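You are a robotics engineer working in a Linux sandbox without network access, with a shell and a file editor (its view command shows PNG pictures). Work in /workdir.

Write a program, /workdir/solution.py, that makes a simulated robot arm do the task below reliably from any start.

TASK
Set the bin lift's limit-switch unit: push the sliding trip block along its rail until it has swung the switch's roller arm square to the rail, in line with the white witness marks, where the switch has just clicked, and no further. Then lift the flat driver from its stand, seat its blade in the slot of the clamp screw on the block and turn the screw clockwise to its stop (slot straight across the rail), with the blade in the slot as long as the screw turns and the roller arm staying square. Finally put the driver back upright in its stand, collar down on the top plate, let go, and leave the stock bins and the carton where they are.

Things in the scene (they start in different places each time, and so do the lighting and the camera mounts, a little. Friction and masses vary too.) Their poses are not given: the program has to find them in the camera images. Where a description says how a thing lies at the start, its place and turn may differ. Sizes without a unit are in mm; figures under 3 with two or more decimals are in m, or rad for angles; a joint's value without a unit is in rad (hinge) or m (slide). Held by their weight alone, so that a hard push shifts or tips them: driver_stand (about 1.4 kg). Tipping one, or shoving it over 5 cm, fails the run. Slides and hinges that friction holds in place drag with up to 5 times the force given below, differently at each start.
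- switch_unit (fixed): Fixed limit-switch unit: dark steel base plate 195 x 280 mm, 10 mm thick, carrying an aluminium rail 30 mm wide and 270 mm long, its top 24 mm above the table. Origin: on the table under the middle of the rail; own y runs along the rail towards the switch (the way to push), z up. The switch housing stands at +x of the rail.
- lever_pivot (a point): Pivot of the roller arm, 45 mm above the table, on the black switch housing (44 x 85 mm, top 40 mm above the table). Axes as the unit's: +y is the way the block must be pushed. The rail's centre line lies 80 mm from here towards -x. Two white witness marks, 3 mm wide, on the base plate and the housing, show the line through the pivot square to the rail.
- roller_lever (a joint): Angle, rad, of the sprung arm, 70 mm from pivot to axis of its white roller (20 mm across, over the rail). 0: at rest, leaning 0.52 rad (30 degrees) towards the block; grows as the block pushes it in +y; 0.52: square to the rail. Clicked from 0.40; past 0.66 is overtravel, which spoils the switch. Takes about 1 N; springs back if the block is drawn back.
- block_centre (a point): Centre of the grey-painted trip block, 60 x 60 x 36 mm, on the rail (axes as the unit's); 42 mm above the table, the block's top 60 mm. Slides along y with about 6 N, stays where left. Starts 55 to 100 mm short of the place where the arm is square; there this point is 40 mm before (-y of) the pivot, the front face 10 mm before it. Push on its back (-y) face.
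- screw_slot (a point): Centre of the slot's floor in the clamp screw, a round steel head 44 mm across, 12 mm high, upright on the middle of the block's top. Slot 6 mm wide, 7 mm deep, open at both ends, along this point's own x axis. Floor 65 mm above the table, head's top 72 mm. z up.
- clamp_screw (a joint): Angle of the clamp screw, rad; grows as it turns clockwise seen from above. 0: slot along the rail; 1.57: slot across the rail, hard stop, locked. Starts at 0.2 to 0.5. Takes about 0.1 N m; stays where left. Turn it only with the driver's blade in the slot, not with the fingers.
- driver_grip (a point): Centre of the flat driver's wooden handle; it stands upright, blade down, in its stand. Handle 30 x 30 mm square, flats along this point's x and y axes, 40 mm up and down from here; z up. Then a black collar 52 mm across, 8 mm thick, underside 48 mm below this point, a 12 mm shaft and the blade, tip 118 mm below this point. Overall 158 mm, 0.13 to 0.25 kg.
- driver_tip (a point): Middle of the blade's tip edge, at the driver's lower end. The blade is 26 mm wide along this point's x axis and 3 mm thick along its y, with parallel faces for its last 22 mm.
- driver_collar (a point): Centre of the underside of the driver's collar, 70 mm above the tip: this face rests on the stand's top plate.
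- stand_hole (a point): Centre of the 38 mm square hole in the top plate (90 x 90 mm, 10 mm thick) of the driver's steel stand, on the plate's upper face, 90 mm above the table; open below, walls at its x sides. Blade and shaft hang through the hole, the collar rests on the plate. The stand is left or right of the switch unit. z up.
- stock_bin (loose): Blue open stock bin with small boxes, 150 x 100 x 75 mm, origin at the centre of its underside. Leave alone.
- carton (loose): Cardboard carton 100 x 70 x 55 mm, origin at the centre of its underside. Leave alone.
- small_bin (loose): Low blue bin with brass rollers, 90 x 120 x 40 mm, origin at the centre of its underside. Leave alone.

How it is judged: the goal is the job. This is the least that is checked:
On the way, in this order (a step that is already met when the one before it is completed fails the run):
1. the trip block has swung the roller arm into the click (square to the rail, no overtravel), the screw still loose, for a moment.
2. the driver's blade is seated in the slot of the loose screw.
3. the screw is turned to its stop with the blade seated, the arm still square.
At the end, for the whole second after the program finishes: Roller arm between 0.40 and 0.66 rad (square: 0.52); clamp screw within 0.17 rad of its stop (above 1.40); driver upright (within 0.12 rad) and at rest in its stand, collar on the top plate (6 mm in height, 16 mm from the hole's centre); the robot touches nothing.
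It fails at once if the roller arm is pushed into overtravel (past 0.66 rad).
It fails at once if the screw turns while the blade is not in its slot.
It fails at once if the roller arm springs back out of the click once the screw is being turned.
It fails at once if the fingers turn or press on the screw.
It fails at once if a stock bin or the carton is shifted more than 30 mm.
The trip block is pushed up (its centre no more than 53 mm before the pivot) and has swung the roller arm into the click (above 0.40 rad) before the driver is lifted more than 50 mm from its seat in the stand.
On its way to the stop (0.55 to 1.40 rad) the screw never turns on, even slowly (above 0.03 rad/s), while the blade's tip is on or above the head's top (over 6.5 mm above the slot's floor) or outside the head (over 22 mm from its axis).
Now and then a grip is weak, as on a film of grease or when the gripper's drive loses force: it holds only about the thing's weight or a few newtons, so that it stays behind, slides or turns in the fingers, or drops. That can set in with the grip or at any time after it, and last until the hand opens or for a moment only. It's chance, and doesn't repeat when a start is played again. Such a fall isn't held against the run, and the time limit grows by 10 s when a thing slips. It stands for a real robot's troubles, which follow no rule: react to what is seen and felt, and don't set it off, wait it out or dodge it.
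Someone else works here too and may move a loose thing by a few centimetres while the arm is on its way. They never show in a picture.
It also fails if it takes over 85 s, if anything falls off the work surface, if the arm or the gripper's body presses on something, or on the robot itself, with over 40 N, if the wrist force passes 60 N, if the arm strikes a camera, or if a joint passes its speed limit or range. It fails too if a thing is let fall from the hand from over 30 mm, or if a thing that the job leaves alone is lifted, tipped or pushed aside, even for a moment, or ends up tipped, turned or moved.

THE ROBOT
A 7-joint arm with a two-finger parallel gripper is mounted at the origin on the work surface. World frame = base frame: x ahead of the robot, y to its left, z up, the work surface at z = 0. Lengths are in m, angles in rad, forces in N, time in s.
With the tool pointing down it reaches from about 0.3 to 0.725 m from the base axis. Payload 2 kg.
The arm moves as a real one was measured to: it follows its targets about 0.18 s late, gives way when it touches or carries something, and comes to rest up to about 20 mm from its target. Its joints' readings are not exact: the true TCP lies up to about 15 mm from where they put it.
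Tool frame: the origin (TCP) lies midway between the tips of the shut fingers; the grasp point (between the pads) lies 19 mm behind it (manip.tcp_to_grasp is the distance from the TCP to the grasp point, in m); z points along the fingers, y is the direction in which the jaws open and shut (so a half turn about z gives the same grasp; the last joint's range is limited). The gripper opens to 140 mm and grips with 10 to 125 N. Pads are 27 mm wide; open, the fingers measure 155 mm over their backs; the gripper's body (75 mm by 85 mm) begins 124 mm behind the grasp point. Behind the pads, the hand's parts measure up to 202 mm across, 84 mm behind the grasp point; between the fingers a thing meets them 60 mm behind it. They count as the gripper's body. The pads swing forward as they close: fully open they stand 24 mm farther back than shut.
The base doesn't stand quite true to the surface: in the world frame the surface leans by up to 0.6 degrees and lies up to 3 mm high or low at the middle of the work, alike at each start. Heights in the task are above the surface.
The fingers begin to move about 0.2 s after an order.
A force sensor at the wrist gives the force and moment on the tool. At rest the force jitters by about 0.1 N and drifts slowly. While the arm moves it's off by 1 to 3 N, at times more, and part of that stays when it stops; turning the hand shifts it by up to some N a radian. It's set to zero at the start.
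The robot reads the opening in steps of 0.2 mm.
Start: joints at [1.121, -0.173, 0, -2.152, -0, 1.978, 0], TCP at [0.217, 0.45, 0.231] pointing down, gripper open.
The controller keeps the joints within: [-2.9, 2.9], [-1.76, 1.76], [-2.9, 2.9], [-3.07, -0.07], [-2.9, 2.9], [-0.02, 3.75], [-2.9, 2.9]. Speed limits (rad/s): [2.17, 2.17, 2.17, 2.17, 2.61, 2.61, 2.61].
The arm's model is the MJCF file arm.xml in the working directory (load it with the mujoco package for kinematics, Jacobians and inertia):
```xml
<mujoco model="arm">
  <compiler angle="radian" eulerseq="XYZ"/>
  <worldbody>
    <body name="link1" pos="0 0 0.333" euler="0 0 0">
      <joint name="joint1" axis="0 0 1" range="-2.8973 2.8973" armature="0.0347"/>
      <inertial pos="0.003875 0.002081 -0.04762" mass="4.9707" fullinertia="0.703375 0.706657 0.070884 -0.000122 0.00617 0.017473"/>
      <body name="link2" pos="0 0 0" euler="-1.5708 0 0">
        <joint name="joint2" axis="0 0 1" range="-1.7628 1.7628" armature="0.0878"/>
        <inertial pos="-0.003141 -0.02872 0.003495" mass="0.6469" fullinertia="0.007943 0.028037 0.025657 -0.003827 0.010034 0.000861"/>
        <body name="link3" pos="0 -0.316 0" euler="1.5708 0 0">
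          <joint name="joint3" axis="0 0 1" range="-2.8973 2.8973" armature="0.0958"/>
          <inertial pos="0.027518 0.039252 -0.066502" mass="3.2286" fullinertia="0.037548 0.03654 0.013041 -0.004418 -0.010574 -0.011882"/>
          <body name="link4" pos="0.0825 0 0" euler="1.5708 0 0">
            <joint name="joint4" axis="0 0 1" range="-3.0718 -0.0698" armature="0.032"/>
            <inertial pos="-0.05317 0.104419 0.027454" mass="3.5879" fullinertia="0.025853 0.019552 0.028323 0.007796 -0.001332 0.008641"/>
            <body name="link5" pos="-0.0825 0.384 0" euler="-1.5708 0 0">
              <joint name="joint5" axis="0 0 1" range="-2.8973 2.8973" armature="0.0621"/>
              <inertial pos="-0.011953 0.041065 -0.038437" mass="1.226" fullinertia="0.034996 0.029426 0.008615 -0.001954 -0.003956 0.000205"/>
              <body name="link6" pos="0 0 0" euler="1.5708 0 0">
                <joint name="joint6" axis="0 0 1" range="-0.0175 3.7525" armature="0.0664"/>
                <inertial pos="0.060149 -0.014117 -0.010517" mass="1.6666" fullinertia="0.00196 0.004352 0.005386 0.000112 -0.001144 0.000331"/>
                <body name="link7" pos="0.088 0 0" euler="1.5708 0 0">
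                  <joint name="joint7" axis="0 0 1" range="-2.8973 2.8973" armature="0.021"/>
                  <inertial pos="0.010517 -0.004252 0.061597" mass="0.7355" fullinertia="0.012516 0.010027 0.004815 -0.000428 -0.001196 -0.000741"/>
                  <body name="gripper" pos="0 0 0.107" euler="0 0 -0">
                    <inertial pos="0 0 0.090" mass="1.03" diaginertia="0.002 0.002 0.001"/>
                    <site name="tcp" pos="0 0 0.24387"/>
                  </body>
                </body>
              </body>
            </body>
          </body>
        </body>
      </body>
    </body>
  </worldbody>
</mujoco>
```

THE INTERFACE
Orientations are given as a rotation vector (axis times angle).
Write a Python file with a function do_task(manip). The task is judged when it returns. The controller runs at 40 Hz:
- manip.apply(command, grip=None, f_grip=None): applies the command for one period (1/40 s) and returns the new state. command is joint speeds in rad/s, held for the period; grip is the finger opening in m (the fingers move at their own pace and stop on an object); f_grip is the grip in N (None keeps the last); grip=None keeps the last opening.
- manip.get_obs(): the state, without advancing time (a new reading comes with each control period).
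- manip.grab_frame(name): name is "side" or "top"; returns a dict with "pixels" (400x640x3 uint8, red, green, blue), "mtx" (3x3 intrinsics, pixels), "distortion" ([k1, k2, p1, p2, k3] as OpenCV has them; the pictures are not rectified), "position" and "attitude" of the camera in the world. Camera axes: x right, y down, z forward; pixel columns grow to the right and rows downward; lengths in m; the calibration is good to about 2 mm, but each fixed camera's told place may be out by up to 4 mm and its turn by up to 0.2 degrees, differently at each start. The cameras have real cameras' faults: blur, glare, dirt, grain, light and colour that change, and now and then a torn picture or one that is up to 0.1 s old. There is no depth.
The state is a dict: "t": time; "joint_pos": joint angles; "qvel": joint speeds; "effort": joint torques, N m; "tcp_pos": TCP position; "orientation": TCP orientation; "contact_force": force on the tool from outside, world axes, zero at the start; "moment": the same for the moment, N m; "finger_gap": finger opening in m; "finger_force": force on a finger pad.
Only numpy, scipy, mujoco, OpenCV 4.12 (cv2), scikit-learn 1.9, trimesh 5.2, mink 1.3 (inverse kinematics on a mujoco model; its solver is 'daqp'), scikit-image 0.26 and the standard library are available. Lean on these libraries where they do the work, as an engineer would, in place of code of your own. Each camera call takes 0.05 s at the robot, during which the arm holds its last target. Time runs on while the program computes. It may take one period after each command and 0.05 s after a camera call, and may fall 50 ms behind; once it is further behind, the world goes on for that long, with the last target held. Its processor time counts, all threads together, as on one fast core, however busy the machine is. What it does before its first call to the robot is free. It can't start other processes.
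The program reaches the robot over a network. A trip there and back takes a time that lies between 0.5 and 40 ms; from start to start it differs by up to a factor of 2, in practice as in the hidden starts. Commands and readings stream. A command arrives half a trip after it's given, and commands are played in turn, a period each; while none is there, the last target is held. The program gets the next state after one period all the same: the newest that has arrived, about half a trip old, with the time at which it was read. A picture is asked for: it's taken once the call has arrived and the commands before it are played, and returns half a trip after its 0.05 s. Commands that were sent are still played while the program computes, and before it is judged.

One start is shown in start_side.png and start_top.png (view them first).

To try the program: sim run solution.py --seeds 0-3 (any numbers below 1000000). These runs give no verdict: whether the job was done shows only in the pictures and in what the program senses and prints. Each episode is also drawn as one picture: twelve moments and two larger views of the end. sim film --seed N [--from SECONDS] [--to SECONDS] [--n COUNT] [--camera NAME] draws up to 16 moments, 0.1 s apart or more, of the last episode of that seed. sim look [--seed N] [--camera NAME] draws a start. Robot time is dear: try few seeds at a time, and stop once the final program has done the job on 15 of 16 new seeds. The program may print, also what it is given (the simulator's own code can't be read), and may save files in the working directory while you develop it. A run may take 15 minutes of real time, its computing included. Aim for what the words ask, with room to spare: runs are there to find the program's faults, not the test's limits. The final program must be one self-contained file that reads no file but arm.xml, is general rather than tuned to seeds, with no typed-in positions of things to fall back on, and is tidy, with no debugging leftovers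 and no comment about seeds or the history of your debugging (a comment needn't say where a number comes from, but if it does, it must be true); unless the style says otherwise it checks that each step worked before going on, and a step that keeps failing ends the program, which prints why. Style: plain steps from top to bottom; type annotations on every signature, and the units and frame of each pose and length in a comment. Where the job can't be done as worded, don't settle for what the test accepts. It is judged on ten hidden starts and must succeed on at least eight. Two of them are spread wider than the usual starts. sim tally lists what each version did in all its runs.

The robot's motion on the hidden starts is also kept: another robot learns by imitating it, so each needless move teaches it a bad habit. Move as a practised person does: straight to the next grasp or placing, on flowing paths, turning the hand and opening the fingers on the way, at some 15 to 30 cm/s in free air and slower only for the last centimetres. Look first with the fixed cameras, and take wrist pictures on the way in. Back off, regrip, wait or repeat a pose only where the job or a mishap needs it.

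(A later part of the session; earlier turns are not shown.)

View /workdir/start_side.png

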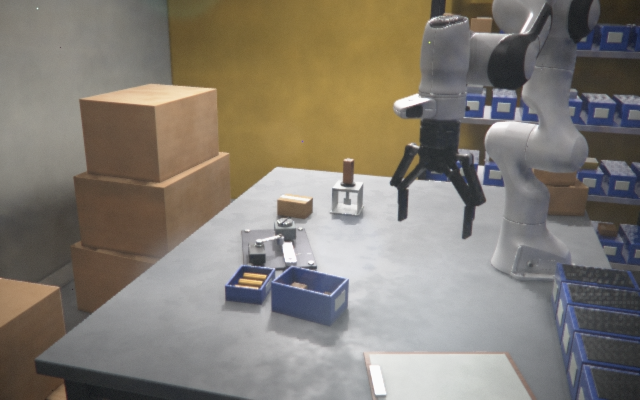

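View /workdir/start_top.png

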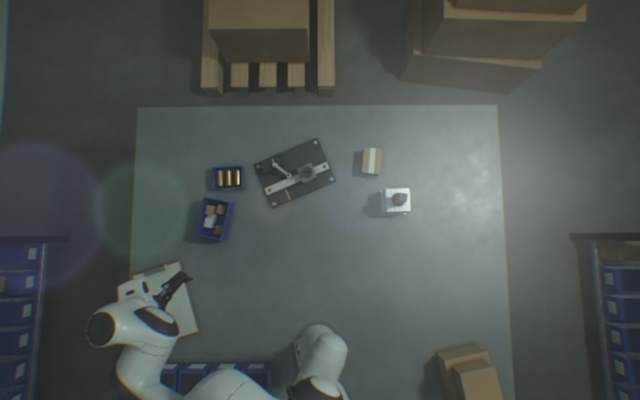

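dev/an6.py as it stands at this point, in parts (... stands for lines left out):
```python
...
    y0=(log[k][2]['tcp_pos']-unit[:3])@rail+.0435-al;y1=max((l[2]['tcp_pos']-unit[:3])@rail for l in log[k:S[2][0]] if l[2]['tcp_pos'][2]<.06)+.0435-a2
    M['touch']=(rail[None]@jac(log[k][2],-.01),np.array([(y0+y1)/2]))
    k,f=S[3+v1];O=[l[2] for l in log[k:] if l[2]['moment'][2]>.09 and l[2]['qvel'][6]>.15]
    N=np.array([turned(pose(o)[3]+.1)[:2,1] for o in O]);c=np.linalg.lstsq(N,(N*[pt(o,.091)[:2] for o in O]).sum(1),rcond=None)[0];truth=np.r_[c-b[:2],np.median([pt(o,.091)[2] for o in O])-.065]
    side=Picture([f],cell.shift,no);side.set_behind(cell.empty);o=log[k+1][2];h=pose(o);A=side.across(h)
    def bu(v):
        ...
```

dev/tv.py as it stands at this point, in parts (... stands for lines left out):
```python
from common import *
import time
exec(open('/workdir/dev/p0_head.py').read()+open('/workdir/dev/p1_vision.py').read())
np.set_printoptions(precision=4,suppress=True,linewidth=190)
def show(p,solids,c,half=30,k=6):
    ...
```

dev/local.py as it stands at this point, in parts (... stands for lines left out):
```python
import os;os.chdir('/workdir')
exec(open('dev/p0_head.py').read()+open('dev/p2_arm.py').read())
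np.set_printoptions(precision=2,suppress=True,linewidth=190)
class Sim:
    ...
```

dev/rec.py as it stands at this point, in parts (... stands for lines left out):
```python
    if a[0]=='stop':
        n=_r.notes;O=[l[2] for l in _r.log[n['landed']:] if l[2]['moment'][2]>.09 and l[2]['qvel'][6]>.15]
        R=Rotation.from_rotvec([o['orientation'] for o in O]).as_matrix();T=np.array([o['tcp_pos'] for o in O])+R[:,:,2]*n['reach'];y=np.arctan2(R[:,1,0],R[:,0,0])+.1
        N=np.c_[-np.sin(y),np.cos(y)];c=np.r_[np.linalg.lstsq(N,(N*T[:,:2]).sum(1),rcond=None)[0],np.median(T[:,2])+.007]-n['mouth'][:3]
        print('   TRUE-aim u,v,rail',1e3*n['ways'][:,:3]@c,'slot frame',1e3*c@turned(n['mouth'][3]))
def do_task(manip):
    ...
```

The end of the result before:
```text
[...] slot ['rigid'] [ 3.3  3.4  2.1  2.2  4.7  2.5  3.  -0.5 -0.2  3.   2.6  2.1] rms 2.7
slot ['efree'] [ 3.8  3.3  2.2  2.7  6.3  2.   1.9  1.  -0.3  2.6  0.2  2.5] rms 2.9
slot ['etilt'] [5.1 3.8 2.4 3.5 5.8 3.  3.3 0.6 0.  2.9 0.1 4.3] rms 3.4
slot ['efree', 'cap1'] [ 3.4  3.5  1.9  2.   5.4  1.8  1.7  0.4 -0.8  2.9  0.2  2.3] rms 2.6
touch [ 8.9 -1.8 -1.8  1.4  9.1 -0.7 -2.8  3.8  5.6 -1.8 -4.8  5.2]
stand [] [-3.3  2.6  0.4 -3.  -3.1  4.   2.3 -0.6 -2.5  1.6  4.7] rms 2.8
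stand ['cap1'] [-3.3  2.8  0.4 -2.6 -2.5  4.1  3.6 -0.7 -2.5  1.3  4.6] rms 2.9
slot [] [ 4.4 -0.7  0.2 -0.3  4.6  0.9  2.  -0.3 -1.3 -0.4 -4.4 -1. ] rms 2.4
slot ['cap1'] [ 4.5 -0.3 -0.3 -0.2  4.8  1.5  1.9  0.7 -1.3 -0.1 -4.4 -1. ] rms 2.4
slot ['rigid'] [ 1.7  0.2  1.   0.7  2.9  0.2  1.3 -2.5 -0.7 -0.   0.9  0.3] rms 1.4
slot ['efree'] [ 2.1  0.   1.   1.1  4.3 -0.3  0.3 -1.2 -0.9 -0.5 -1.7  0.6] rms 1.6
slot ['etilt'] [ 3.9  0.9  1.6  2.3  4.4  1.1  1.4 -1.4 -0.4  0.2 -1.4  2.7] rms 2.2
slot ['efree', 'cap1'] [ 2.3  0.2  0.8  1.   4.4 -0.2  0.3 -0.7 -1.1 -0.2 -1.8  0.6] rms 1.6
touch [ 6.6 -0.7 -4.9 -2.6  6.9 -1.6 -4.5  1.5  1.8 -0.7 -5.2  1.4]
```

```bash
cd /workdir; sed -i 's/truth=np.r_\[c-b\[:2\],/truth=np.r_[c-b[:2]-[.0015,0],/' dev/an6.py; python dev/an6.py >/dev/null; python dev/an7.py; python dev/lg.py 20 13.9 15.7 2 .091;python dev/lg.py 15 14.0 14.8 2 .091
```

```text
[-1.2  0.7 -1.3  7.5 -9.7  7.5 -0.6 -2.7 -1.2] [1.9 2.6 2.7 3.5 2.5 2.9 2.7 2.6 0.6]
stand [] [ 0.3  5.2 -2.  -4.6 -5.7  6.4  0.6  0.1  2.2  2.   7.5] rms 4.2
stand ['cap1'] [ 0.3  5.3 -0.6 -3.6 -3.8  6.6  2.8  0.4  2.1  2.5  7.4] rms 4.0
slot [] [ 6.6  3.3  1.   1.4  6.7  5.6  3.8  2.7 -1.8  3.5 -3.2  0.4] rms 3.9
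slot ['cap1'] [ 6.4  3.5  0.2  0.6  6.4  4.8  3.6  2.4 -2.5  3.7 -3.1  0.1] rms 3.7
slot ['rigid'] [ 1.8  2.7  0.6  0.8  3.3  1.7  1.8 -1.6 -1.6  2.3  1.5  0.8] rms 1.9
slot ['efree'] [ 2.3  2.6  0.7  1.3  4.9  1.2  0.7 -0.2 -1.8  2.  -0.9  1.1] rms 2.0
slot ['etilt'] [ 3.6  3.2  0.9  2.1  4.3  2.2  2.  -0.6 -1.4  2.3 -1.   2.9] rms 2.5
slot ['efree', 'cap1'] [ 1.9  2.9  0.4  0.6  3.9  1.   0.5 -0.7 -2.3  2.2 -0.8  1. ] rms 1.9
touch [ 8.9 -1.8 -1.8  1.4  9.1 -0.7 -2.8  3.8  5.6 -1.8 -4.8  5.2]
stand [] [-2.7  3.  -0.  -3.4 -3.4  4.4  1.9 -0.5 -1.7  1.6  5.1] rms 2.9
stand ['cap1'] [-2.9  3.2  0.  -3.  -2.8  4.5  3.2 -0.6 -1.9  1.4  4.9] rms 3.0
slot [] [ 3.6 -0.8 -0.9 -1.1  3.7  0.9  1.3 -0.7 -2.3 -0.5 -5.  -2. ] rms 2.4
slot ['cap1'] [ 3.7 -0.4 -1.3 -1.   3.9  1.3  1.3  0.2 -2.4 -0.2 -5.  -2. ] rms 2.4
slot ['rigid'] [ 0.5 -0.2 -0.3 -0.6  1.7 -0.3  0.3 -3.4 -2.  -0.4 -0.  -0.8] rms 1.3
slot ['efree'] [ 0.9 -0.3 -0.3 -0.1  3.1 -0.9 -0.7 -2.1 -2.1 -0.8 -2.5 -0.6] rms 1.5
slot ['etilt'] [ 2.5  0.4  0.2  1.   3.   0.5  0.3 -2.4 -1.7 -0.2 -2.4  1.4] rms 1.7
slot ['efree', 'cap1'] [ 1.  -0.1 -0.4 -0.2  3.1 -0.8 -0.7 -1.6 -2.3 -0.5 -2.7 -0.6] rms 1.5
touch [ 6.5 -1.4 -4.5 -2.5  6.8 -2.1 -4.6  1.3  2.3 -1.4 -5.6  1.2]
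13.90 [ 559.01   50.28   76.48] tilt% [ 0.01 -0.06] yaw 1.545 [-0.38 -0.19 -1.85] [-0.02 -0.05 -0.01] 29.4 68 0.05
13.95 [ 558.98   50.27   75.04] tilt% [-0.02 -0.06] yaw 1.545 [-0.47 -0.19 -1.92] [-0.09 -0.05 -0.01] 29.4 68 0.05
14.00 [ 558.99   50.27   73.82] tilt% [-0.04 -0.07] yaw 1.545 [-0.21  0.00 -1.81] [-0.03 -0.05 -0.00] 29.4 68 0.05
14.05 [ 559.08   50.27   72.79] tilt% [-0.04 -0.07] yaw 1.545 [-1.13 -0.24  5.04] [-0.11  0.43  0.01] 29.4 69 0.05
14.10 [ 559.60   50.33   72.87] tilt% [ 0.08 -0.05] yaw 1.545 [-0.53 -0.08  0.95] [-0.07  0.13 -0.01] 29.4 68 0.37
14.15 [ 559.90   50.36   72.87] tilt% [ 0.15 -0.05] yaw 1.545 [-0.63  0.13  0.23] [-0.07  0.08 -0.00] 29.4 68 0.11
14.20 [ 559.88   50.36   73.02] tilt% [ 0.17 -0.05] yaw 1.544 [ 0.11 -0.42 -1.15] [-0.06 -0.15 -0.00] 29.4 68 0.07
14.25 [ 559.31   50.30   72.84] tilt% [ 0.12 -0.05] yaw 1.544 [ 0.07  0.17  1.25] [-0.03 -0.27  0.00] 29.4 68 0.07
14.30 [ 558.94   50.27   72.90] tilt% [ 0.11 -0.05] yaw 1.544 [-0.32  0.29 -0.13] [-0.05 -0.16  0.01] 29.4 68 0.07
14.35 [ 558.35   50.22   72.87] tilt% [ 0.07 -0.06] yaw 1.544 [ 0.51  0.40  0.48] [-0.04 -0.24  0.00] 29.4 68 0.07
14.40 [ 557.70   50.16   72.85] tilt% [ 0.04 -0.06] yaw 1.543 [ 0.58  0.14  1.18] [-0.05 -0.26  0.00] 29.4 68 0.05
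14.45 [ 557.00   50.10   72.83] tilt% [-0.00 -0.06] yaw 1.543 [ 0.29  0.25  1.57] [-0.04 -0.24  0.00] 29.4 68 0.05
14.50 [ 556.27   50.03   72.81] tilt% [-0.04 -0.06] yaw 1.543 [ 0.55  0.06  1.48] [-0.04 -0.27 -0.00] 29.4 68 0.25
14.55 [ 555.55   49.97   72.76] tilt% [-0.08 -0.07] yaw 1.543 [ 0.04  0.15  1.38] [-0.03 -0.27 -0.00] 29.4 68 0.11
14.60 [ 555.51   49.96   72.77] tilt% [-0.09 -0.07] yaw 1.543 [-0.31 -0.04  2.88] [-0.07  0.11 -0.00] 29.4 69 0.08
14.65 [ 555.58   49.97   72.82] tilt% [-0.07 -0.07] yaw 1.543 [-0.63 -0.05  1.86] [-0.08  0.20 -0.00] 29.4 69 0.07
14.70 [ 555.67   49.98   72.83] tilt% [-0.07 -0.07] yaw 1.543 [-0.97  0.09  1.46] [-0.09  0.23 -0.00] 29.4 69 0.06
14.75 [ 555.91   50.00   72.83] tilt% [-0.06 -0.07] yaw 1.543 [-0.62  0.05  1.38] [-0.10  0.23 -0.00] 29.4 69 0.06
14.80 [ 556.37   50.05   72.83] tilt% [-0.03 -0.06] yaw 1.543 [-1.14 -0.30  1.17] [-0.10  0.25 -0.00] 29.4 69 0.05
14.85 [ 557.01   50.10   72.84] tilt% [ 0.00 -0.06] yaw 1.543 [-1.16 -0.14  1.91] [-0.11  0.25  0.00] 29.4 69 0.05
14.90 [ 557.79   50.17   72.84] tilt% [ 0.04 -0.06] yaw 1.543 [-1.34  0.00  1.90] [-0.10  0.26 -0.00] 29.4 69 0.04
14.95 [ 558.64   50.24   72.83] tilt% [ 0.08 -0.05] yaw 1.543 [-0.97 -0.12  2.13] [-0.10  0.23  0.00] 29.4 69 0.04
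15.00 [ 559.52   50.32   72.82] tilt% [ 0.12 -0.05] yaw 1.543 [-0.49 -0.14  1.88] [-0.09  0.21  0.00] 29.4 69 0.03
15.05 [ 560.36   50.40   72.77] tilt% [ 0.16 -0.05] yaw 1.543 [-0.72  0.04  1.94] [-0.08  0.21 -0.00] 29.4 69 0.03
15.10 [ 560.93   50.46   72.44] tilt% [ 0.14 -0.05] yaw 1.543 [-0.47  0.03 -0.93] [-0.06 -0.02 -0.01] 29.4 68 0.03
15.15 [ 560.80   50.49   71.24] tilt% [-0.05 -0.06] yaw 1.543 [ 0.07 -0.22 -1.16] [-0.05 -0.30 -0.01] 29.4 68 0.04
15.20 [ 560.77   50.48   69.87] tilt% [-0.26 -0.07] yaw 1.543 [ 0.42 -0.21 -1.09] [-0.08 -0.39 -0.00] 29.4 68 2.00
15.25 [ 560.88   50.48   68.56] tilt% [-0.46 -0.09] yaw 1.543 [-0.00 -0.40 -1.57] [-0.05 -0.15 -0.01] 29.4 68 0.29
15.30 [ 560.88   50.49   67.02] tilt% [-0.62 -0.11] yaw 1.543 [-0.21 -0.11 -0.92] [-0.10 -0.02  0.00] 29.4 68 0.15
15.35 [ 561.33   50.54   65.64] tilt% [-0.52 -0.10] yaw 1.543 [-3.39  0.06  9.76] [-0.12  1.36 -0.00] 29.4 70 0.94
15.40 [ 561.64   50.62   65.87] tilt% [-0.37 -0.07] yaw 1.543 [-0.36 -0.15  1.94] [-0.05 -0.05  0.02] 29.4 69 1.08
15.45 [ 561.72   50.66   65.87] tilt% [-0.30 -0.06] yaw 1.536 [ 0.19  0.11  1.00] [-0.04 -0.19  0.02] 29.4 68 1.35
15.50 [ 561.86   50.68   65.76] tilt% [-0.20 -0.04] yaw 1.514 [-0.43  0.36  4.45] [-0.08  0.03  0.02] 29.4 69 1.57
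15.55 [ 561.96   50.70   65.74] tilt% [-0.13 -0.04] yaw 1.479 [-0.31  0.25  4.20] [-0.05  0.01  0.03] 29.4 69 1.79
15.60 [ 562.09   50.70   65.74] tilt% [-0.06 -0.03] yaw 1.431 [-0.29  0.04  3.93] [-0.10 -0.21  0.04] 29.4 69 1.17
15.65 [ 562.29   50.72   65.72] tilt% [ 0.01 -0.02] yaw 1.371 [ 0.55  0.01  4.17] [-0.04 -0.02  0.14] 29.4 69 1.21
15.70 [ 562.31   50.75   65.74] tilt% [ 0.01 -0.02] yaw 1.307 [ 0.37 -0.07  3.94] [ 0.03 -0.12  0.12] 29.4 69 1.18
14.00 [514.14 -29.47  73.73] tilt% [ 0.07 -0.03] yaw 0.442 [-0.22  0.37  1.92] [ 0.19  0.12 -0.01] 29.4 69 0.03
14.05 [514.32 -29.95  73.72] tilt% [ 0.08 -0.03] yaw 0.442 [-0.26  0.51  1.87] [ 0.18  0.17 -0.00] 29.4 69 0.03
14.10 [514.55 -30.36  73.70] tilt% [ 0.08 -0.03] yaw 0.442 [-0.43  0.37  1.69] [ 0.18  0.20  0.00] 29.4 69 0.02
14.15 [514.82 -30.70  73.68] tilt% [ 0.09 -0.03] yaw 0.442 [-0.34  0.57  1.98] [ 0.17  0.25  0.00] 29.4 69 0.02
14.20 [515.08 -30.99  73.63] tilt% [ 0.09 -0.03] yaw 0.443 [-0.33  0.46  2.02] [ 0.17  0.24 -0.00] 29.4 69 0.02
14.25 [515.21 -31.29  73.41] tilt% [ 0.06 -0.03] yaw 0.443 [ 0.63 -0.72 -0.61] [-0.14 -0.12 -0.00] 29.4 68 0.02
14.30 [514.68 -31.67  72.34] tilt% [-0.15 -0.02] yaw 0.443 [ 0.19 -0.19 -1.53] [ 0.00  0.03 -0.00] 29.4 68 0.13
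14.35 [513.83 -32.12  70.73] tilt% [-0.46  0.00] yaw 0.443 [ 0.44  0.11 -1.56] [-0.03  0.03 -0.00] 29.4 68 2.00
14.40 [512.96 -32.61  69.01] tilt% [-0.79  0.02] yaw 0.444 [ 0.34  0.00 -1.99] [-0.05  0.02 -0.01] 29.4 68 0.15
14.45 [512.59 -32.92  67.45] tilt% [-0.99  0.04] yaw 0.444 [-0.10 -0.73 -1.74] [-0.18  0.19 -0.02] 29.4 68 0.13
14.50 [513.23 -32.91  66.70] tilt% [-0.80  0.02] yaw 0.444 [-0.14  0.15  2.10] [ 0.04  0.22 -0.01] 29.4 69 1.19
14.55 [513.52 -32.92  66.67] tilt% [-0.64  0.01] yaw 0.444 [-0.66 -0.26  5.72] [ 0.04  0.34 -0.00] 29.4 69 1.13
14.60 [513.65 -32.94  66.77] tilt% [-0.53  0.01] yaw 0.441 [ 0.24  0.01  0.77] [ 0.06  0.01  0.03] 29.4 68 1.38
14.65 [513.82 -32.95  66.69] tilt% [-0.43  0.00] yaw 0.423 [ 0.28  0.43  2.92] [ 0.09  0.13  0.03] 29.4 69 1.61
14.70 [513.94 -32.96  66.66] tilt% [-0.33 -0.01] yaw 0.389 [-0.03  0.34  4.32] [ 0.09  0.14  0.03] 29.4 69 1.82
14.75 [514.11 -32.97  66.66] tilt% [-0.23 -0.01] yaw 0.341 [ 0.12 -0.93  4.48] [ 0.12  0.12  0.02] 29.4 69 1.19
14.80 [514.26 -32.97  66.65] tilt% [-0.14 -0.02] yaw 0.280 [ 0.11  0.56  5.25] [ 0.36  0.18  0.17] 29.4 69 1.22
```

```bash
cd /workdir; python - <<'E'
def rep(a,b):
    global s
    assert a in s,a
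    s=s.replace(a,b)
def between(a,b,new):
    global s
    i=s.index(a);j=s.index(b,i) if b else len(s)
    s=s[:i]+new+s[j:]
s=open('dev/p1_vision.py').read()
rep(" square(0.038, (0.0895, 0.090), 13),","")
between("def best_yaw(",None,'''def handle_contrast(side: Picture, stand: Array) -> float:
    """How much redder the picture is where the handle would be, over a stand's pose (scene), than beside that."""
    beside = np.arange(-12, 13)[:, None] * 0.004 * side.across(stand)[0]
    points = stand + beside + np.linspace(0.11, 0.17, 9)[:, None, None] * UP
    red, green, blue = np.moveaxis(side.colours(points[..., :3]), 2, 0)
    wood = ((red - green - 0.45 * abs(green - blue)) / (red + green + blue + 0.3)).mean(0)
    return max(wood[k - 1:k + 2].mean() - max(wood[k - 7], wood[k + 7]) for k in range(8, 17))


def best_yaw(top: Picture, shape: list[Solid], pose: Array, around: Sequence[Solid]) -> float:
    """The yaw (rad), within an eighth of a turn of the pose's (scene), at which a square shape matches best."""
    yaws = np.arange(-5, 5) * np.pi / 20
    return pose[3] + yaws[misfits(top, [at(shape, moved(pose, yaw=yaw)) for yaw in yaws], around).argmin()]


def find_stand(top: Picture, side: Picture, unit: Array) -> tuple[Array, Array]:
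    """Poses (scene) of the stand and of the driver in it. The collar, which shows best, gives the place of both."""
    places = collar_places(top, unit)
    places = ([p for p in places if handle_contrast(side, p) > 0.02]
              or [p for p in places if side.hides(p + 0.14 * UP) and not top.hides(p + 0.09 * UP)])
    if not places:
        raise StepFailed("the driver is not in its stand")
    stand, driver = places[0], places[0] + TIP_AT_REST * UP
    stand[3] = best_yaw(top, STAND, stand, at(DRIVER, driver))
    stand = fit(top, lambda p: at(STAND, p), stand, ON_TABLE, at(DRIVER, driver))
    driver = fit(top, lambda p: at(DRIVER, p), np.append(driver[:3], stand[3]), ON_TABLE[:2], at(STAND, stand))
    driver[3] = best_yaw(top, DRIVER, driver, at(STAND, stand))
    driver = fit(top, lambda p: at(DRIVER, p), driver, ON_TABLE * (1, 1, 1, 5), at(STAND, stand))
    return np.append(driver[:2], stand[2:]), driver


def stand_step(before: Picture, now: Picture, stand: Array) -> Array:
    """Pose step (scene) by which the stand has been moved between two pictures from above; zero if it has not."""
    around = np.dstack([*np.mgrid[-52:53, -52:53] * 0.0025, np.full((105, 105), 0.09)])
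    plans = [picture.colours(stand[:3] + around).mean(2) for picture in (before, now)]
    old, new = (cv2.GaussianBlur(plan, (0, 0), 1) - cv2.GaussianBlur(plan, (0, 0), 4) for plan in plans)
    rim = (abs(np.hypot(around[..., 0], around[..., 1]) - 0.055) < 0.015).astype(np.float32)
    match = cv2.matchTemplate(new, (old * rim)[24:-24, 24:-24], cv2.TM_CCORR) / ((old * rim) ** 2).sum()
    _, best, _, (j, i) = cv2.minMaxLoc(match)
    return np.array([i - 24, j - 24, 0, 0]) * 0.0025 * (best > max(0.3, 1.6 * match[23:26, 23:26].max()))
''')
rep('''    def hides(self, point: Array) -> bool:
        """Whether the arm may be in front of a point (m, scene)."""
        sight, balls = point - self.eye,''','''    def hides(self, pose: Array) -> bool:
        """Whether the arm may be in front of a pose (scene)."""
        sight, balls = pose[:3] - self.eye,''')
between("def best_step(","def steps_within",'''def best_step(picture: Picture, solids: list[Solid], pose: Array, steps: Array) -> Array:
    """The pose step (scene) after which solids that stand at a pose match best; short steps are preferred."""
    score = matches(picture, solids, picture.project((pose + steps)[:, :3]) - picture.project(pose[:3]))
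    return steps[np.argmax(score * (1 - 2 * np.linalg.norm(steps, axis=1)))]


''')
rep("best_step([side],","best_step(side,")
rep("finding things from above","finding things")
open('dev/p1_vision.py','w').write(s)

s=open('dev/p2_arm.py').read()
rep('class Arm:','''class Linkage:
    """The arm's model, posed with the hand pointing down."""

    def __init__(self, model: mujoco.MjModel, joints: Array) -> None:
        self.model = model
        self.configuration = mink.Configuration(model, joints)
        self.data = self.configuration.data
        self.tcp_task = mink.FrameTask("tcp", "site", position_cost=1.0, orientation_cost=0.5)
        self.elbow_task = mink.PostureTask(model, cost=[0, 0, 0.01, 0, 0, 0, 0])
        self.elbow_task.set_target(np.zeros(7))
        self.limits = [mink.ConfigurationLimit(model, min_distance_from_limits=0.08)]

    def solve(self, pose: Array, rounds: int = 2) -> Array:
        """Pose the model at a pose (base) of the TCP, starting from its last one. Returns the joint angles (rad)."""
        attitude = Rotation.from_euler("xz", (np.pi, pose[3])).as_quat(scalar_first=True)
        self.tcp_task.set_target(mink.SE3.from_rotation_and_translation(mink.SO3(attitude), pose[:3]))
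        for _ in range(rounds):
            step = mink.solve_ik(self.configuration, [self.tcp_task, self.elbow_task], 1.0, "daqp", 1e-5,
                                 limits=self.limits)
            self.configuration.integrate_inplace(step, min(1.0, 0.5 / (abs(step).max() + 1e-9)))
        mujoco.mj_forward(self.model, self.data)
        return self.configuration.q

    def jacobian(self, point: Array) -> Array:
        """Jacobian (6 x 7) of a point (m, base) that moves with the hand."""
        result = np.zeros((6, 7))
        mujoco.mj_jac(self.model, self.data, result[:3], result[3:], point, self.model.body("gripper").id)
        return result


class Arm:''')
between("def pointing_down","def flowing_path","")
between("        self.model = mujoco.MjModel.from_xml","        self.past = deque",'''        self.model = mujoco.MjModel.from_xml_path("arm.xml")
        self.state = manip.get_obs()
        self.target = self.state["joint_pos"].copy()
        self.linkage = Linkage(self.model, self.target)
''')
between('''    def solve(self, pose: Array) -> Array:''',"    def step(","")
between("        joints, data = self.solve","        speed = (joints",'''        joints, data = self.linkage.solve(pose), self.linkage.data
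        flange, tcp = self.linkage.jacobian(data.body("gripper").xpos), self.linkage.jacobian(pose[:3])
''')
rep("[self.solve(self.reference)]","[self.linkage.solve(self.reference)]")
open('dev/p2_arm.py','w').write(s)

s=open('dev/p3_task.py').read()
between("class Offset:","# ---------------------------------------------------------------- step 2",'''class Offset:
    """Kalman estimate of base less scene, for the TCP and for points on the hand's axis.

    Its parts are the errors of the readings of joints 1 to 6 (rad) and a shift of the scene (m).
    They start from this arm's usual values.
    """

    def __init__(self, arm: Arm) -> None:
        self.linkage = Linkage(arm.model, arm.state["joint_pos"])
        self.parts = np.array([-1.2, 0.7, -1.3, 7.5, -9.7, 7.5, -0.6, -2.7, -1.2]) / 1000
        self.spread = np.diag(np.array([0.004] * 6 + [0.003, 0.003, 0.002]) ** 2)

    def mix(self, pose: Array, reach: float) -> Array:
        """Matrix that makes a pose step of the parts, for the point reach (m) below a pose of the TCP."""
        self.linkage.solve(np.append(pose[:3], np.arctan2(pose[1], pose[0])), 6)
        by_joints = self.linkage.jacobian((pose - reach * UP)[:3])[:3, :6]
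        return np.vstack([np.hstack([by_joints, np.eye(3)]), np.zeros(9)])

    def near(self, pose: Array, reach: float = 0.0) -> Array:
        """The offset, as a pose step, of the point reach (m) below a pose (scene or base) of the TCP."""
        return self.mix(pose, reach) @ self.parts

    def learn(self, pose: Array, offset: Array, ways: Array, noise: float, reach: float = 0.0) -> None:
        """Take in that point's offset, measured along unit ways and good to noise (m)."""
        rows = ways @ self.mix(pose, reach)
        gain = self.spread @ rows.T @ np.linalg.inv(rows @ self.spread @ rows.T + np.eye(len(rows)) * noise ** 2)
        self.parts += gain @ (ways @ offset - rows @ self.parts)
        self.spread -= gain @ rows @ self.spread


@dataclass
class Cell:
    """What has been seen and felt so far."""
    unit: Array  # pose, scene
    along: float  # m, y of the block's centre in the unit's frame
    screw: float  # rad
    stand: Array  # pose, scene
    driver: Array  # pose of the driver as it hung in its stand, scene
    grasp: Array  # pose of the TCP at which it was taken from there, base
    lookout: Array  # pose of the TCP at which the arm hides none of these, base
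    shift: Array  # pixels that bring the side camera into line with the top one
    top: Picture  # taken with the arm at the lookout
    side: Picture  # likewise
    offset: Offset
    reach: float = REACH  # m from the TCP to the tip of the driver in the hand, tool z
    aside: float = 0.0  # m from the hand's axis to that tip, tool x

    @property
    def block(self) -> Array:
        """Pose (scene) of the point on the table under the block's centre."""
        return moved(self.unit, y=self.along)

    @property
    def rail(self) -> Array:
        """Pose step of 1 m along the rail (scene and base)."""
        return moved(self.unit, y=1.0) - self.unit

    def base(self, pose: Array, reach: float = 0.0) -> Array:
        """The TCP's pose (base) at which the point reach (m) below it is at a pose (scene)."""
        return pose + reach * UP + self.offset.near(pose + reach * UP, reach)

    def mouth(self) -> Array:
        """The TCP's pose (base) at which the blade's tip is in the mouth of the slot."""
        slot = moved(self.block, z=HEAD_TOP, yaw=np.pi / 2 - self.screw)
        slot[3] = nearest(slot[3], np.arctan2(slot[1], slot[0]) + 1.2 - self.screw)
        return self.base(slot, self.reach)

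    def move_stand(self, step: Array) -> None:
        """Note that the stand has been moved by a pose step (scene)."""
        print(f"The stand has been moved by {1000 * np.linalg.norm(step):.0f} mm.")
        self.stand, self.driver, self.grasp = self.stand + step, self.driver + step, self.grasp + step


# ---------------------------------------------------------------- step 1: look

def survey(arm: Arm) -> Cell:
    """Find the unit, its block and screw, the stand and the driver, and see where the fingers really are."""
    top, side = arm.look("top", count=2), arm.look("side", count=2)
    unit, screw = rough_unit(top), 0.35
    along = find_block(top, unit, screw, -0.104, 0.030)
    unit = fit(top, lambda p: at(UNIT, p) + moving_parts(p, along, screw), unit, ON_TABLE, rounds=14)
    along = find_block(top, unit, screw, along - 0.012, along + 0.013)
    screw = find_slot(top, moved(unit, y=along))
    stand, driver = find_stand(top, side, unit)

    switch = UNIT + moving_parts(np.zeros(4), along, screw)
    seen = spot(side, switch, unit, 0.020, at(STAND, stand) + at(DRIVER, driver))
    shift = side.project(seen[:3]) - side.project(unit[:3])
    side.centre += shift
    offset = Offset(arm)
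    seen = spot(side, hand(arm.state["finger_gap"]), arm.pose - offset.near(arm.pose), 0.016)
    offset.learn(seen, arm.pose - seen, side.across(seen), 0.002, -0.04)
    print(f"The block is {1000 * (BLOCK_SET - along):.0f} mm short, the screw at {screw:.2f} rad.")
    return Cell(unit, along, screw, stand, driver, driver + REACH * UP, arm.reference, shift, top, side, offset)


def check_switch(arm: Arm, cell: Cell) -> float | None:
    """See from above where the block is, and return the screw's angle (rad); None if the arm hides them."""
    top = arm.look("top")
    if top.hides(cell.block + HEAD_TOP * UP):
        return None
    cell.along = find_block(top, cell.unit, cell.screw, cell.along - 0.032, cell.along + 0.017)
    return find_slot(top, cell.block)


''')
rep("cell.rail[None], 0.001, drift=0.003)","cell.rail[None], 0.0008, -0.01)")
rep("        if left < 0.0005 or drag","        if left < 0 or drag")
rep("    cell.along, cell.felt = BLOCK_SET, goal + 0.0435\n","    cell.along = BLOCK_SET\n")
between("def take_driver(","    def close_on_arrival",'''def aim_fingers(arm: Arm, cell: Cell) -> bool:
    """Work out the grasp from a picture of the fingers over the handle; False if the stand has moved."""
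    side = arm.look("side", cell.shift)
    fingers = spot(side, hand(OPEN), arm.pose - cell.offset.near(arm.pose), 0.008)
    cover = ignored(at(hand(OPEN), fingers))
    step = best_step(side, at(DRIVER[2:], cell.driver) + cover, cell.stand + 0.12 * UP, steps_within(0.06, np.eye(4)[:2]))
    if handle_contrast(side, cell.stand + step) < 0.015:
        raise Mishap("the driver is not where it was")
    DEBUG('step',1e3*step[:2],1e3*side.across(fingers)@step)
    if np.linalg.norm(side.across(fingers) @ step) > 0.010:
        cell.move_stand(step)
        return False
    stand = at(STAND, cell.stand + step) + cover
    driver = fit(side, lambda p: at(DRIVER, p), cell.driver + step,
                 np.vstack([0.002 * side.across(fingers), (0, 0, 0, 0.15)]), stand)
    as_thought, crosswise = misfits(side, [at(DRIVER, moved(driver, yaw=yaw)) for yaw in (0, np.pi / 2)], stand)
    DEBUG('take',cell.stand,cell.driver[3],'side yaw',driver[3].round(2),crosswise-as_thought,'innov',1e3*side.across(fingers)@(arm.pose-fingers+driver-cell.driver-cell.offset.near(fingers,-.025)))
    cell.offset.learn(fingers, arm.pose - fingers + driver - cell.driver, side.across(fingers), 0.0012, -0.025)
    yaw = (cell.driver[3] + 2 * driver[3]) / 3 + np.pi / 2 * (crosswise < as_thought - 10)
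    cell.driver[3] = nearest(yaw, arm.reference[3])
    cell.grasp, cell.reach, cell.aside = cell.base(cell.driver + REACH * UP + 0.025 * UP, -0.025), REACH, 0.0
    return True


def take_driver(arm: Arm, cell: Cell) -> None:
    """Grip the handle across the blade's thickness, which puts the blade midway between the jaws.

    While the fingers close, the top camera checks the roller arm.
    """
    for _ in range(TRIES):
        reach_over_driver(arm, cell)
        if aim_fingers(arm, cell):
            break
    else:
        raise StepFailed("the stand keeps moving")
    grasp = cell.grasp

''')
rep('''        regrip(arm, grasp)
    arm.push[2] = 1.9
''','''        regrip(arm, grasp)
''')
between("def look_at_driver(","# ---------------------------------------------------------------- step 4",'''def look_at_driver(arm: Arm, cell: Cell, slipped: bool) -> tuple[Picture, Array, list[Solid]]:
    """See the hand with the driver, and if that has slipped, how it sits in the fingers now.

    Returns the picture, the TCP's pose (scene) as seen in it, and the solids seen.
    """
    def build(values: Array) -> list[Solid]:
        return at(hand(0.030), values[:4]) + at(DRIVER, moved(values[:4], x=values[4], z=-values[5]))

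    check_held(arm)
    side = arm.look("side", cell.shift)
    side.set_behind(cell.side)
    values = np.append(arm.pose - cell.offset.near(arm.pose), (cell.aside, cell.reach))
    ways = np.c_[side.across(values[:4]), np.zeros((2, 2))]
    if slipped:
        tip = values[:4] - (REACH + 0.02) * UP
        steps = steps_within(0.04, np.array([0.3 * (moved(tip, x=1.0) - tip), UP]))
        step = best_step(side, at(DRIVER, tip) + ignored(at(hand(0.030), tip + (REACH - 0.013) * UP)), tip, steps)
        values[4:], ways = (step[:3] @ turned(tip[3])[:, 0], REACH + 0.02 - step[2]), np.eye(6)[4:]
    else:
        values[:4] += best_step(side, build(values), values[:4], steps_within(0.008, ways[:, :4]))
    values = fit(side, build, values, 0.002 * ways, at(UNIT, cell.unit) + moving_parts(cell.unit, cell.along, cell.screw))
    cell.aside, cell.reach = values[4:]
    if slipped: DEBUG('inhand',1e3*values[4:])
    return side, values[:4], build(values)


def carry(arm: Arm, cell: Cell, lift: Sequence[Leg], goal: Array, over: float, beyond: float = 0.0) -> bool:
    """Lift the driver and take it to a pose (base) of the TCP, from over (m) above, then slowly on by beyond (m).

    Returns whether the driver has come to rest on something.
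    """
    def descent(pose: Array) -> list[Leg]:
        return [(pose, 0.13), (pose - beyond * UP, 0.03)]

    def resting() -> bool:
        before.append(arm.force[2])
        near = np.linalg.norm((arm.pose - goal)[:2]) < 0.015
        return near and arm.force[2] - before[0] > (3.0 if arm.travel[2] > -0.04 * DT else 6.0)

    start, before, reach = arm.reference, deque(maxlen=10), cell.reach
    for _ in range(TRIES):
        arm.push[:], arm.soft[:] = (0, 0, WEIGHT), False
        if not arm.move([*lift, (goal + over * UP, FAST), *descent(goal)], lambda: resting() or slipping(arm)):
            return False
        if not slipping(arm):
            return True
        arm.squeeze = 125.0
        arm.brake()
        if np.linalg.norm((arm.reference - start)[:2]) > 0.005:
            break
        check_held(arm)
        lower(arm, [(np.append(start[:3], arm.reference[3]), 0.08)], -np.inf)
        regrip(arm, np.append(start[:3], arm.reference[3]))
    else:
        raise StepFailed("the driver keeps staying behind")
    print("The grip weakened on the way.")
    if np.linalg.norm((arm.reference - goal)[:2]) > 0.005:
        arm.move([(goal + (over + 0.04) * UP, 0.2)], lambda: not holding(arm))
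        arm.brake()
        look_at_driver(arm, cell, slipped=True)
    return arm.move(descent(goal + (cell.reach - reach) * UP), resting)


''')
rep("CLEAR =","WEIGHT = 1.9  # N, of the driver\nCLEAR =")
between("def check_held","def close_on_handle",'''def holding(arm: Arm) -> bool:
    """Whether the fingers are shut on something, however weakly."""
    return arm.gap == 0 and arm.state["finger_gap"] > 0.022


def check_held(arm: Arm) -> None:
    """Raise Mishap if the driver is gone from the hand."""
    if not holding(arm):
        raise Mishap("the driver slipped out of the fingers")


''')
between("def aim_blade(","def feel_for_slot",'''def aim_blade(arm: Arm, cell: Cell, slipped: bool) -> Array:
    """The TCP's pose (base) with the blade's tip in the slot's mouth, from a picture of the driver over the block."""
    side, seen, held = look_at_driver(arm, cell, slipped)
    if not slipped:
        side.behind[:] = 0
        others = at(UNIT, cell.unit) + moving_parts(cell.unit, cell.along, cell.screw)[len(BLOCK):]
        block = spot(side, BLOCK, cell.block, 0.0, others + held)
        DEBUG('aim innov',1e3*side.across(seen)@(arm.pose-seen+block-cell.block-cell.offset.near(seen)),'blk',1e3*side.across(seen)@(block-cell.block))
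        cell.offset.learn(seen, arm.pose - seen + block - cell.block, side.across(seen), 0.0008)
    DEBUG('mouth',cell.screw,mouth=cell.mouth(),ways=np.vstack([side.across(seen),cell.rail]),reach=cell.reach)
    return cell.mouth()


''')
rep("def seat_blade(arm: Arm, cell: Cell)","def seat_blade(arm: Arm, cell: Cell, mouth: Array)")
rep("    mouth = aim_blade(arm, cell)\n","")
between("def lock_screw(",None,'''def lock_screw(arm: Arm, cell: Cell) -> None:
    """Carry the driver to the screw, seat its blade and turn the screw to its stop."""
    lift = [(arm.reference + max(CLEAR - arm.reference[2], 0.0) * UP, 0.22)]
    resting = carry(arm, cell, lift, cell.mouth() + HOVER * UP, 0.035)
    for attempt in range(TRIES):
        if resting and slipping(arm):
            regrip(arm, np.array([*arm.reference[:2], cell.mouth()[2] - cell.reach + REACH, arm.reference[3]]))
        if resting:
            arm.push[:], arm.soft[:] = (0, 0, WEIGHT), False
            arm.move([*out_of_slot(arm, cell), (arm.pose + 0.018 * UP, 0.07)])
        mouth = aim_blade(arm, cell, slipped=resting or arm.squeeze > SQUEEZE)
        idle, resting = seat_blade(arm, cell, mouth), True
        if idle is not None and turn_screw(arm, cell, idle):
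            cell.screw = np.pi / 2
            print("The screw is at its stop.")
            return
    raise StepFailed("the screw could not be turned to its stop")


# ---------------------------------------------------------------- step 6: put the driver back

def return_driver(arm: Arm, cell: Cell) -> None:
    """Hang the driver where it was taken from, collar on the top plate, let go and lift the hand clear."""
    top = arm.look("top")
    step = stand_step(cell.top, top, cell.stand)
    if step.any() and not top.hides(cell.stand + 0.09 * UP):
        cell.move_stand(step)
    lift = out_of_slot(arm, cell)
    lift.append((lift[0][0] + 0.06 * UP, 0.22))
    yaw = cell.grasp[3] + np.clip(arm.reference[3] - cell.grasp[3], -0.5, 0.5)
    for sidestep in (0.0, 0.007, -0.007, 0.013, -0.013):  # m along the blade, should it land on the plate
        seat = moved(np.append(cell.grasp[:3], yaw), x=sidestep - cell.aside, z=cell.reach - REACH)
        resting = carry(arm, cell, lift, seat + 0.006 * UP, 0.094, 0.025)
        DEBUG('set',resting,1e3*(arm.pose-seat),arm.force)
        check_held(arm)
        if arm.pose[2] - cell.reach < cell.grasp[2] - REACH + 0.04:
            break
        arm.give_way()
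        lift = [(arm.reference + 0.015 * UP, 0.1)]
    else:
        raise StepFailed("the blade does not go through the stand's hole")
    arm.gap, arm.push[:], arm.soft[:] = OPEN, 0, True
    if not arm.hold(1.5, lambda: arm.state["finger_gap"] > 0.034):
        raise StepFailed("the fingers do not open")
    arm.soft[:] = False
    arm.move([(arm.reference + (CLEAR - arm.reference[2]) * UP, 0.25)])


# ---------------------------------------------------------------- step 7: check the work

def inspect(arm: Arm, cell: Cell) -> None:
    """Check that the driver is in its stand and, unless the arm hides them, the roller arm and the screw."""
    if handle_contrast(arm.look("side", cell.shift), cell.stand) < 0.015:
        raise Mishap("the driver is not to be seen in its stand")
    screw = check_switch(arm, cell)
    if screw is None:
        print("Done. The arm hides the switch, which was checked by feel only.")
        return
    cell.screw, lever = screw, SQUARE + (cell.along - BLOCK_SET) / 0.070
    if not 0.40 < lever < 0.66:
        raise StepFailed(f"the roller arm has ended up at {lever:.2f} rad")
    if screw < LOCKED:
        raise Mishap("the slot is not across the rail")
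    print(f"Done. The roller arm is at {lever:.2f} rad, the screw at {screw:.2f} rad.")


def stand_back(arm: Arm, cell: Cell) -> None:
    """After a mishap, lift the hand; unless it carries the driver, clear the cameras' view and look again."""
    if np.linalg.norm((arm.pose - cell.grasp)[:3]) < 0.02:
        arm.gap = OPEN
        arm.hold(0.4)
    arm.push[:], arm.soft[:] = 0, False
    risen = arm.reference + max(cell.lookout[2] - arm.reference[2], 0.02) * UP
    if holding(arm):
        arm.move([(risen, 0.2)])
        return
    arm.move([(risen, 0.2), (cell.lookout, FAST)])
    cell.top, cell.side = arm.look("top"), arm.look("side", cell.shift)
    cell.along = find_block(cell.top, cell.unit, cell.screw, -0.104, 0.040)
    cell.screw = find_slot(cell.top, cell.block)
    cell.stand, cell.driver = find_stand(cell.top, cell.side, cell.unit)


def do_task(manip: Any) -> None:
    """Do the job. After a mishap, carry on from the first step that is not done."""
    arm = Arm(manip)
    try:
        cell = survey(arm)
        for _ in range(TRIES):
            try:
                if cell.along < BLOCK_SET - 0.006:
                    push_block(arm, cell)
                if not holding(arm):
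                    take_driver(arm, cell)
                if cell.screw < LOCKED:
                    lock_screw(arm, cell)
                return_driver(arm, cell)
                inspect(arm, cell)
                return
            except Mishap as mishap:
                print(f"Mishap: {mishap}.")
                stand_back(arm, cell)
        raise StepFailed("there were too many mishaps")
    except (StepFailed, Mishap) as failure:
        print(f"Stopped: {failure}.")
''')
rep("PLAY =","LOCKED = 1.43  # rad: a screw seen beyond this angle is at its stop\nPLAY =")
open('dev/p3_task.py','w').write(s)
s=open('dev/p1_vision.py').read()
rep('''# Lengths in m, in the unit's frame.''','''def ignored(solids: list[Solid]) -> list[Solid]:
    """The same solids, as a part of the picture that is not to be compared."""
    return [Solid(solid.rings, solid.layer, IGNORED) for solid in solids]


# Lengths in m, in the unit's frame.''')
rep('''        ignored = np.any(''','''        left_out = np.any(''');rep("self.paint(ignored,","self.paint(left_out,")
open('dev/p1_vision.py','w').write(s)
s=open('dev/rec.py').read()
rep("np.median(T[:,2])+.007]","np.median(T[:,2])+.007+n['reach']]")
open('dev/rec.py','w').write(s)
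E
mkdir -p data/v2; mv data/run*.pkl data/v2/; bash dev/go.sh 1 12 21 22 23 24
```

```text
seed 1: stopped at 14.87 s: the program stopped with an error, or used up its computing time (14.87 s, 0.48 s of it while the program computed)
  peaks (forces smoothed over 0.04 s; joint_speed as a share of its limit): {'wrist_N': 8.39, 'joint_speed': 0.68}
    Traceback (most recent call last):
      File "/workdir/dev/trial.py", line 1210, in do_task
        try: _do_task(_wrap(_r))
             ~~~~~~~~^^^^^^^^^^^
      File "/workdir/dev/trial.py", line 1176, in do_task
        lock_screw(arm, cell)
        ~~~~~~~~~~^^^^^^^^^^^
      File "/workdir/dev/trial.py", line 1093, in lock_screw
        if idle is not None and turn_screw(arm, cell, idle):
                                ~~~~~~~~~~^^^^^^^^^^^^^^^^^
      File "/workdir/dev/trial.py", line 1070, in turn_screw
        DEBUG('stop',round(left,3),np.round([np.median(moments),moments[-1]],2),1e3*(arm.pose[2]-floor))
        ~~~~~^^^^^^^^^^^^^^^^^^^^^^^^^^^^^^^^^^^^^^^^^^^^^^^^^^^^^^^^^^^^^^^^^^^^^^^^^^^^^^^^^^^^^^^^^^^
      File "/workdir/dev/trial.py", line 1203, in DEBUG
        N=np.c_[-np.sin(y),np.cos(y)];c=np.r_[np.linalg.lstsq(N,(N*T[:,:2]).sum(1),rcond=None)[0],np.median(T[:,2])+.007+n['reach']]-n['mouth'][:3]
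                                                                                                                                     ~~~~~~~~~~^^^^
    TypeError: 'int' object is not subscriptable
    The block is 65 mm short, the screw at 0.38 rad.
    7.70 step [0. 4.] [-0.67  1.34]
    7.70 take [ 0.37  0.37  0.   -0.03] -0.3533 side yaw -0.35 38.20334 innov [-1.17  2.44]
    8.88 block 0.0171 0.29
    11.82 aim innov [-5.02 -0.72] blk [-1.04  0.24]
    11.82 mouth 0.335
    12.81 landed True [-0.01 -0.5  -4.75]
    14.86 stop -0.079 [0.43 0.8 ] -0.2432
seed 1 drawn, picture: /workdir/pics/film_36_1.png
seed 12: ran (42.04 s, 0.73 s of it while the program computed)
  peaks (forces smoothed over 0.04 s; joint_speed as a share of its limit): {'wrist_N': 8.47, 'joint_speed': 0.57}
    The block is 56 mm short, the screw at 0.42 rad.
    8.72 step [-8. 24.] [0.22 9.09]
    8.72 take [ 0.52  0.43  0.   -0.24] -0.0328 side yaw -0.09 -33.70337 innov [-0.31  6.17]
    10.88 block 0.0172 0.41
    14.25 aim innov [-1.23 -2.34] blk [-1.9   1.23]
    14.25 mouth 0.415
    14.90 landed True [0.18 0.47 2.08]
    24.88 inhand [  2.69 100.72]
    24.88 mouth 0.415
    26.15 landed True [-0.02  0.96 -7.56]
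    29.88 inhand [ 3.51 99.57]
    29.88 mouth 0.415
    31.93 landed True [-0.5   0.46 -6.46]
    35.70 inhand [ 3.41 99.67]
    35.70 mouth 0.415
    37.76 landed True [-0.68  0.56 -6.43]
    Stopped: the screw could not be turned to its stop.
seed 12 drawn, picture: /workdir/pics/film_37_12.png
seed 21: stopped at 15.03 s: the program stopped with an error, or used up its computing time (15.03 s, 0.49 s of it while the program computed)
  peaks (forces smoothed over 0.04 s; joint_speed as a share of its limit): {'wrist_N': 8.28, 'joint_speed': 0.47}
    Traceback (most recent call last):
      File "/workdir/dev/trial.py", line 1210, in do_task
        try: _do_task(_wrap(_r))
             ~~~~~~~~^^^^^^^^^^^
      File "/workdir/dev/trial.py", line 1176, in do_task
        lock_screw(arm, cell)
        ~~~~~~~~~~^^^^^^^^^^^
      File "/workdir/dev/trial.py", line 1093, in lock_screw
        if idle is not None and turn_screw(arm, cell, idle):
                                ~~~~~~~~~~^^^^^^^^^^^^^^^^^
      File "/workdir/dev/trial.py", line 1070, in turn_screw
        DEBUG('stop',round(left,3),np.round([np.median(moments),moments[-1]],2),1e3*(arm.pose[2]-floor))
        ~~~~~^^^^^^^^^^^^^^^^^^^^^^^^^^^^^^^^^^^^^^^^^^^^^^^^^^^^^^^^^^^^^^^^^^^^^^^^^^^^^^^^^^^^^^^^^^^
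      File "/workdir/dev/trial.py", line 1203, in DEBUG
        N=np.c_[-np.sin(y),np.cos(y)];c=np.r_[np.linalg.lstsq(N,(N*T[:,:2]).sum(1),rcond=None)[0],np.median(T[:,2])+.007+n['reach']]-n['mouth'][:3]
                                                                                                                                     ~~~~~~~~~~^^^^
    TypeError: 'int' object is not subscriptable
    The block is 81 mm short, the screw at 0.44 rad.
    8.10 step [2. 0.] [-1.98 -0.06]
    8.10 take [ 0.39 -0.27  0.   -0.17] -0.4721 side yaw -0.49 15.973877 innov [ 0.39 -0.98]
    9.20 block 0.0213 0.48
    11.99 aim innov [1.86 1.5 ] blk [0.22 0.86]
    11.99 mouth 0.46
    13.07 landed True [ 0.32 -0.39 -6.36]
    15.03 stop -0.079 [0.46 0.85] -0.059
seed 21 drawn, picture: /workdir/pics/film_38_21.png
seed 22: stopped at 18.52 s: the program stopped with an error, or used up its computing time (18.52 s, 0.52 s of it while the program computed)
  peaks (forces smoothed over 0.04 s; joint_speed as a share of its limit): {'wrist_N': 8.24, 'joint_speed': 0.47}
    Traceback (most recent call last):
      File "/workdir/dev/trial.py", line 1210, in do_task
        try: _do_task(_wrap(_r))
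             ~~~~~~~~^^^^^^^^^^^
      File "/workdir/dev/trial.py", line 1176, in do_task
        lock_screw(arm, cell)
        ~~~~~~~~~~^^^^^^^^^^^
      File "/workdir/dev/trial.py", line 1093, in lock_screw
        if idle is not None and turn_screw(arm, cell, idle):
                                ~~~~~~~~~~^^^^^^^^^^^^^^^^^
      File "/workdir/dev/trial.py", line 1070, in turn_screw
        DEBUG('stop',round(left,3),np.round([np.median(moments),moments[-1]],2),1e3*(arm.pose[2]-floor))
        ~~~~~^^^^^^^^^^^^^^^^^^^^^^^^^^^^^^^^^^^^^^^^^^^^^^^^^^^^^^^^^^^^^^^^^^^^^^^^^^^^^^^^^^^^^^^^^^^
      File "/workdir/dev/trial.py", line 1203, in DEBUG
        N=np.c_[-np.sin(y),np.cos(y)];c=np.r_[np.linalg.lstsq(N,(N*T[:,:2]).sum(1),rcond=None)[0],np.median(T[:,2])+.007+n['reach']]-n['mouth'][:3]
                                                                                                                                     ~~~~~~~~~~^^^^
    TypeError: 'int' object is not subscriptable
    The block is 83 mm short, the screw at 0.47 rad.
    9.02 step [0. 0.] [-0.  0.]
    9.02 take [ 0.43 -0.43  0.    0.22] -0.0526 side yaw 0.16 52.26541 innov [ 0.3  -2.39]
    10.18 block 0.0215 0.46
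    The grip weakened on the way.
    14.53 inhand [ 3.42 89.47]
    15.63 inhand [ 2.84 89.64]
    15.63 mouth 0.465
    16.56 landed True [-0.42 -0.18 -5.35]
    18.51 stop -0.081 [0.52 0.87] -0.1904
seed 22 drawn, picture: /workdir/pics/film_39_22.png
seed 23: stopped at 17.02 s: the program stopped with an error, or used up its computing time (17.02 s, 0.59 s of it while the program computed)
  peaks (forces smoothed over 0.04 s; joint_speed as a share of its limit): {'wrist_N': 8.4, 'joint_speed': 0.5}
    Traceback (most recent call last):
      File "/workdir/dev/trial.py", line 1210, in do_task
        try: _do_task(_wrap(_r))
             ~~~~~~~~^^^^^^^^^^^
      File "/workdir/dev/trial.py", line 1176, in do_task
        lock_screw(arm, cell)
        ~~~~~~~~~~^^^^^^^^^^^
      File "/workdir/dev/trial.py", line 1093, in lock_screw
        if idle is not None and turn_screw(arm, cell, idle):
                                ~~~~~~~~~~^^^^^^^^^^^^^^^^^
      File "/workdir/dev/trial.py", line 1070, in turn_screw
        DEBUG('stop',round(left,3),np.round([np.median(moments),moments[-1]],2),1e3*(arm.pose[2]-floor))
        ~~~~~^^^^^^^^^^^^^^^^^^^^^^^^^^^^^^^^^^^^^^^^^^^^^^^^^^^^^^^^^^^^^^^^^^^^^^^^^^^^^^^^^^^^^^^^^^^
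      File "/workdir/dev/trial.py", line 1203, in DEBUG
        N=np.c_[-np.sin(y),np.cos(y)];c=np.r_[np.linalg.lstsq(N,(N*T[:,:2]).sum(1),rcond=None)[0],np.median(T[:,2])+.007+n['reach']]-n['mouth'][:3]
                                                                                                                                     ~~~~~~~~~~^^^^
    TypeError: 'int' object is not subscriptable
    The block is 101 mm short, the screw at 0.44 rad.
    9.18 step [-4.  8.] [1.05 3.08]
    9.18 take [ 0.58  0.38  0.   -0.17] -0.0301 side yaw -0.03 79.19507 innov [1.67 0.16]
    10.32 block 0.0207 0.51
    13.40 aim innov [ 1.96 -1.24] blk [-0.89 -0.29]
    13.40 mouth 0.475
    14.08 landed True [-0.73  0.25  0.8 ]
    15.11 caught -0.004 -0.978 -1.7907 [0.03 0.04 0.35]
    17.01 stop -0.044 [0.33 0.72] -0.9001
seed 23 drawn, picture: /workdir/pics/film_40_23.png
seed 24: stopped at 16.92 s: the program stopped with an error, or used up its computing time (16.92 s, 0.48 s of it while the program computed)
  peaks (forces smoothed over 0.04 s; joint_speed as a share of its limit): {'wrist_N': 8.17, 'joint_speed': 0.67}
    Traceback (most recent call last):
      File "/workdir/dev/trial.py", line 1210, in do_task
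        try: _do_task(_wrap(_r))
             ~~~~~~~~^^^^^^^^^^^
      File "/workdir/dev/trial.py", line 1176, in do_task
        lock_screw(arm, cell)
        ~~~~~~~~~~^^^^^^^^^^^
      File "/workdir/dev/trial.py", line 1093, in lock_screw
        if idle is not None and turn_screw(arm, cell, idle):
                                ~~~~~~~~~~^^^^^^^^^^^^^^^^^
      File "/workdir/dev/trial.py", line 1070, in turn_screw
        DEBUG('stop',round(left,3),np.round([np.median(moments),moments[-1]],2),1e3*(arm.pose[2]-floor))
        ~~~~~^^^^^^^^^^^^^^^^^^^^^^^^^^^^^^^^^^^^^^^^^^^^^^^^^^^^^^^^^^^^^^^^^^^^^^^^^^^^^^^^^^^^^^^^^^^
      File "/workdir/dev/trial.py", line 1203, in DEBUG
        N=np.c_[-np.sin(y),np.cos(y)];c=np.r_[np.linalg.lstsq(N,(N*T[:,:2]).sum(1),rcond=None)[0],np.median(T[:,2])+.007+n['reach']]-n['mouth'][:3]
                                                                                                                                     ~~~~~~~~~~^^^^
    TypeError: 'int' object is not subscriptable
    The block is 70 mm short, the screw at 0.43 rad.
    8.21 step [2. 4.] [-2.91  1.11]
    8.21 take [ 0.49  0.32  0.   -0.24] -0.5851 side yaw -0.55 -3.300415 innov [-2.88  1.06]
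    9.32 block 0.0218 0.42
    12.14 aim innov [ 0.81 -0.88] blk [0.11 0.47]
    12.14 mouth 0.425
    12.86 landed True [-0.89 -0.01  0.06]
    13.21 caught 0.003 -0.182 -0.4374 [ 2.73 -1.43  0.42]
    The grip is weak: gripping again.
    16.91 stop -0.013 [0.23 0.58] -2.0607
seed 24 drawn, picture: /workdir/pics/film_41_24.png
```

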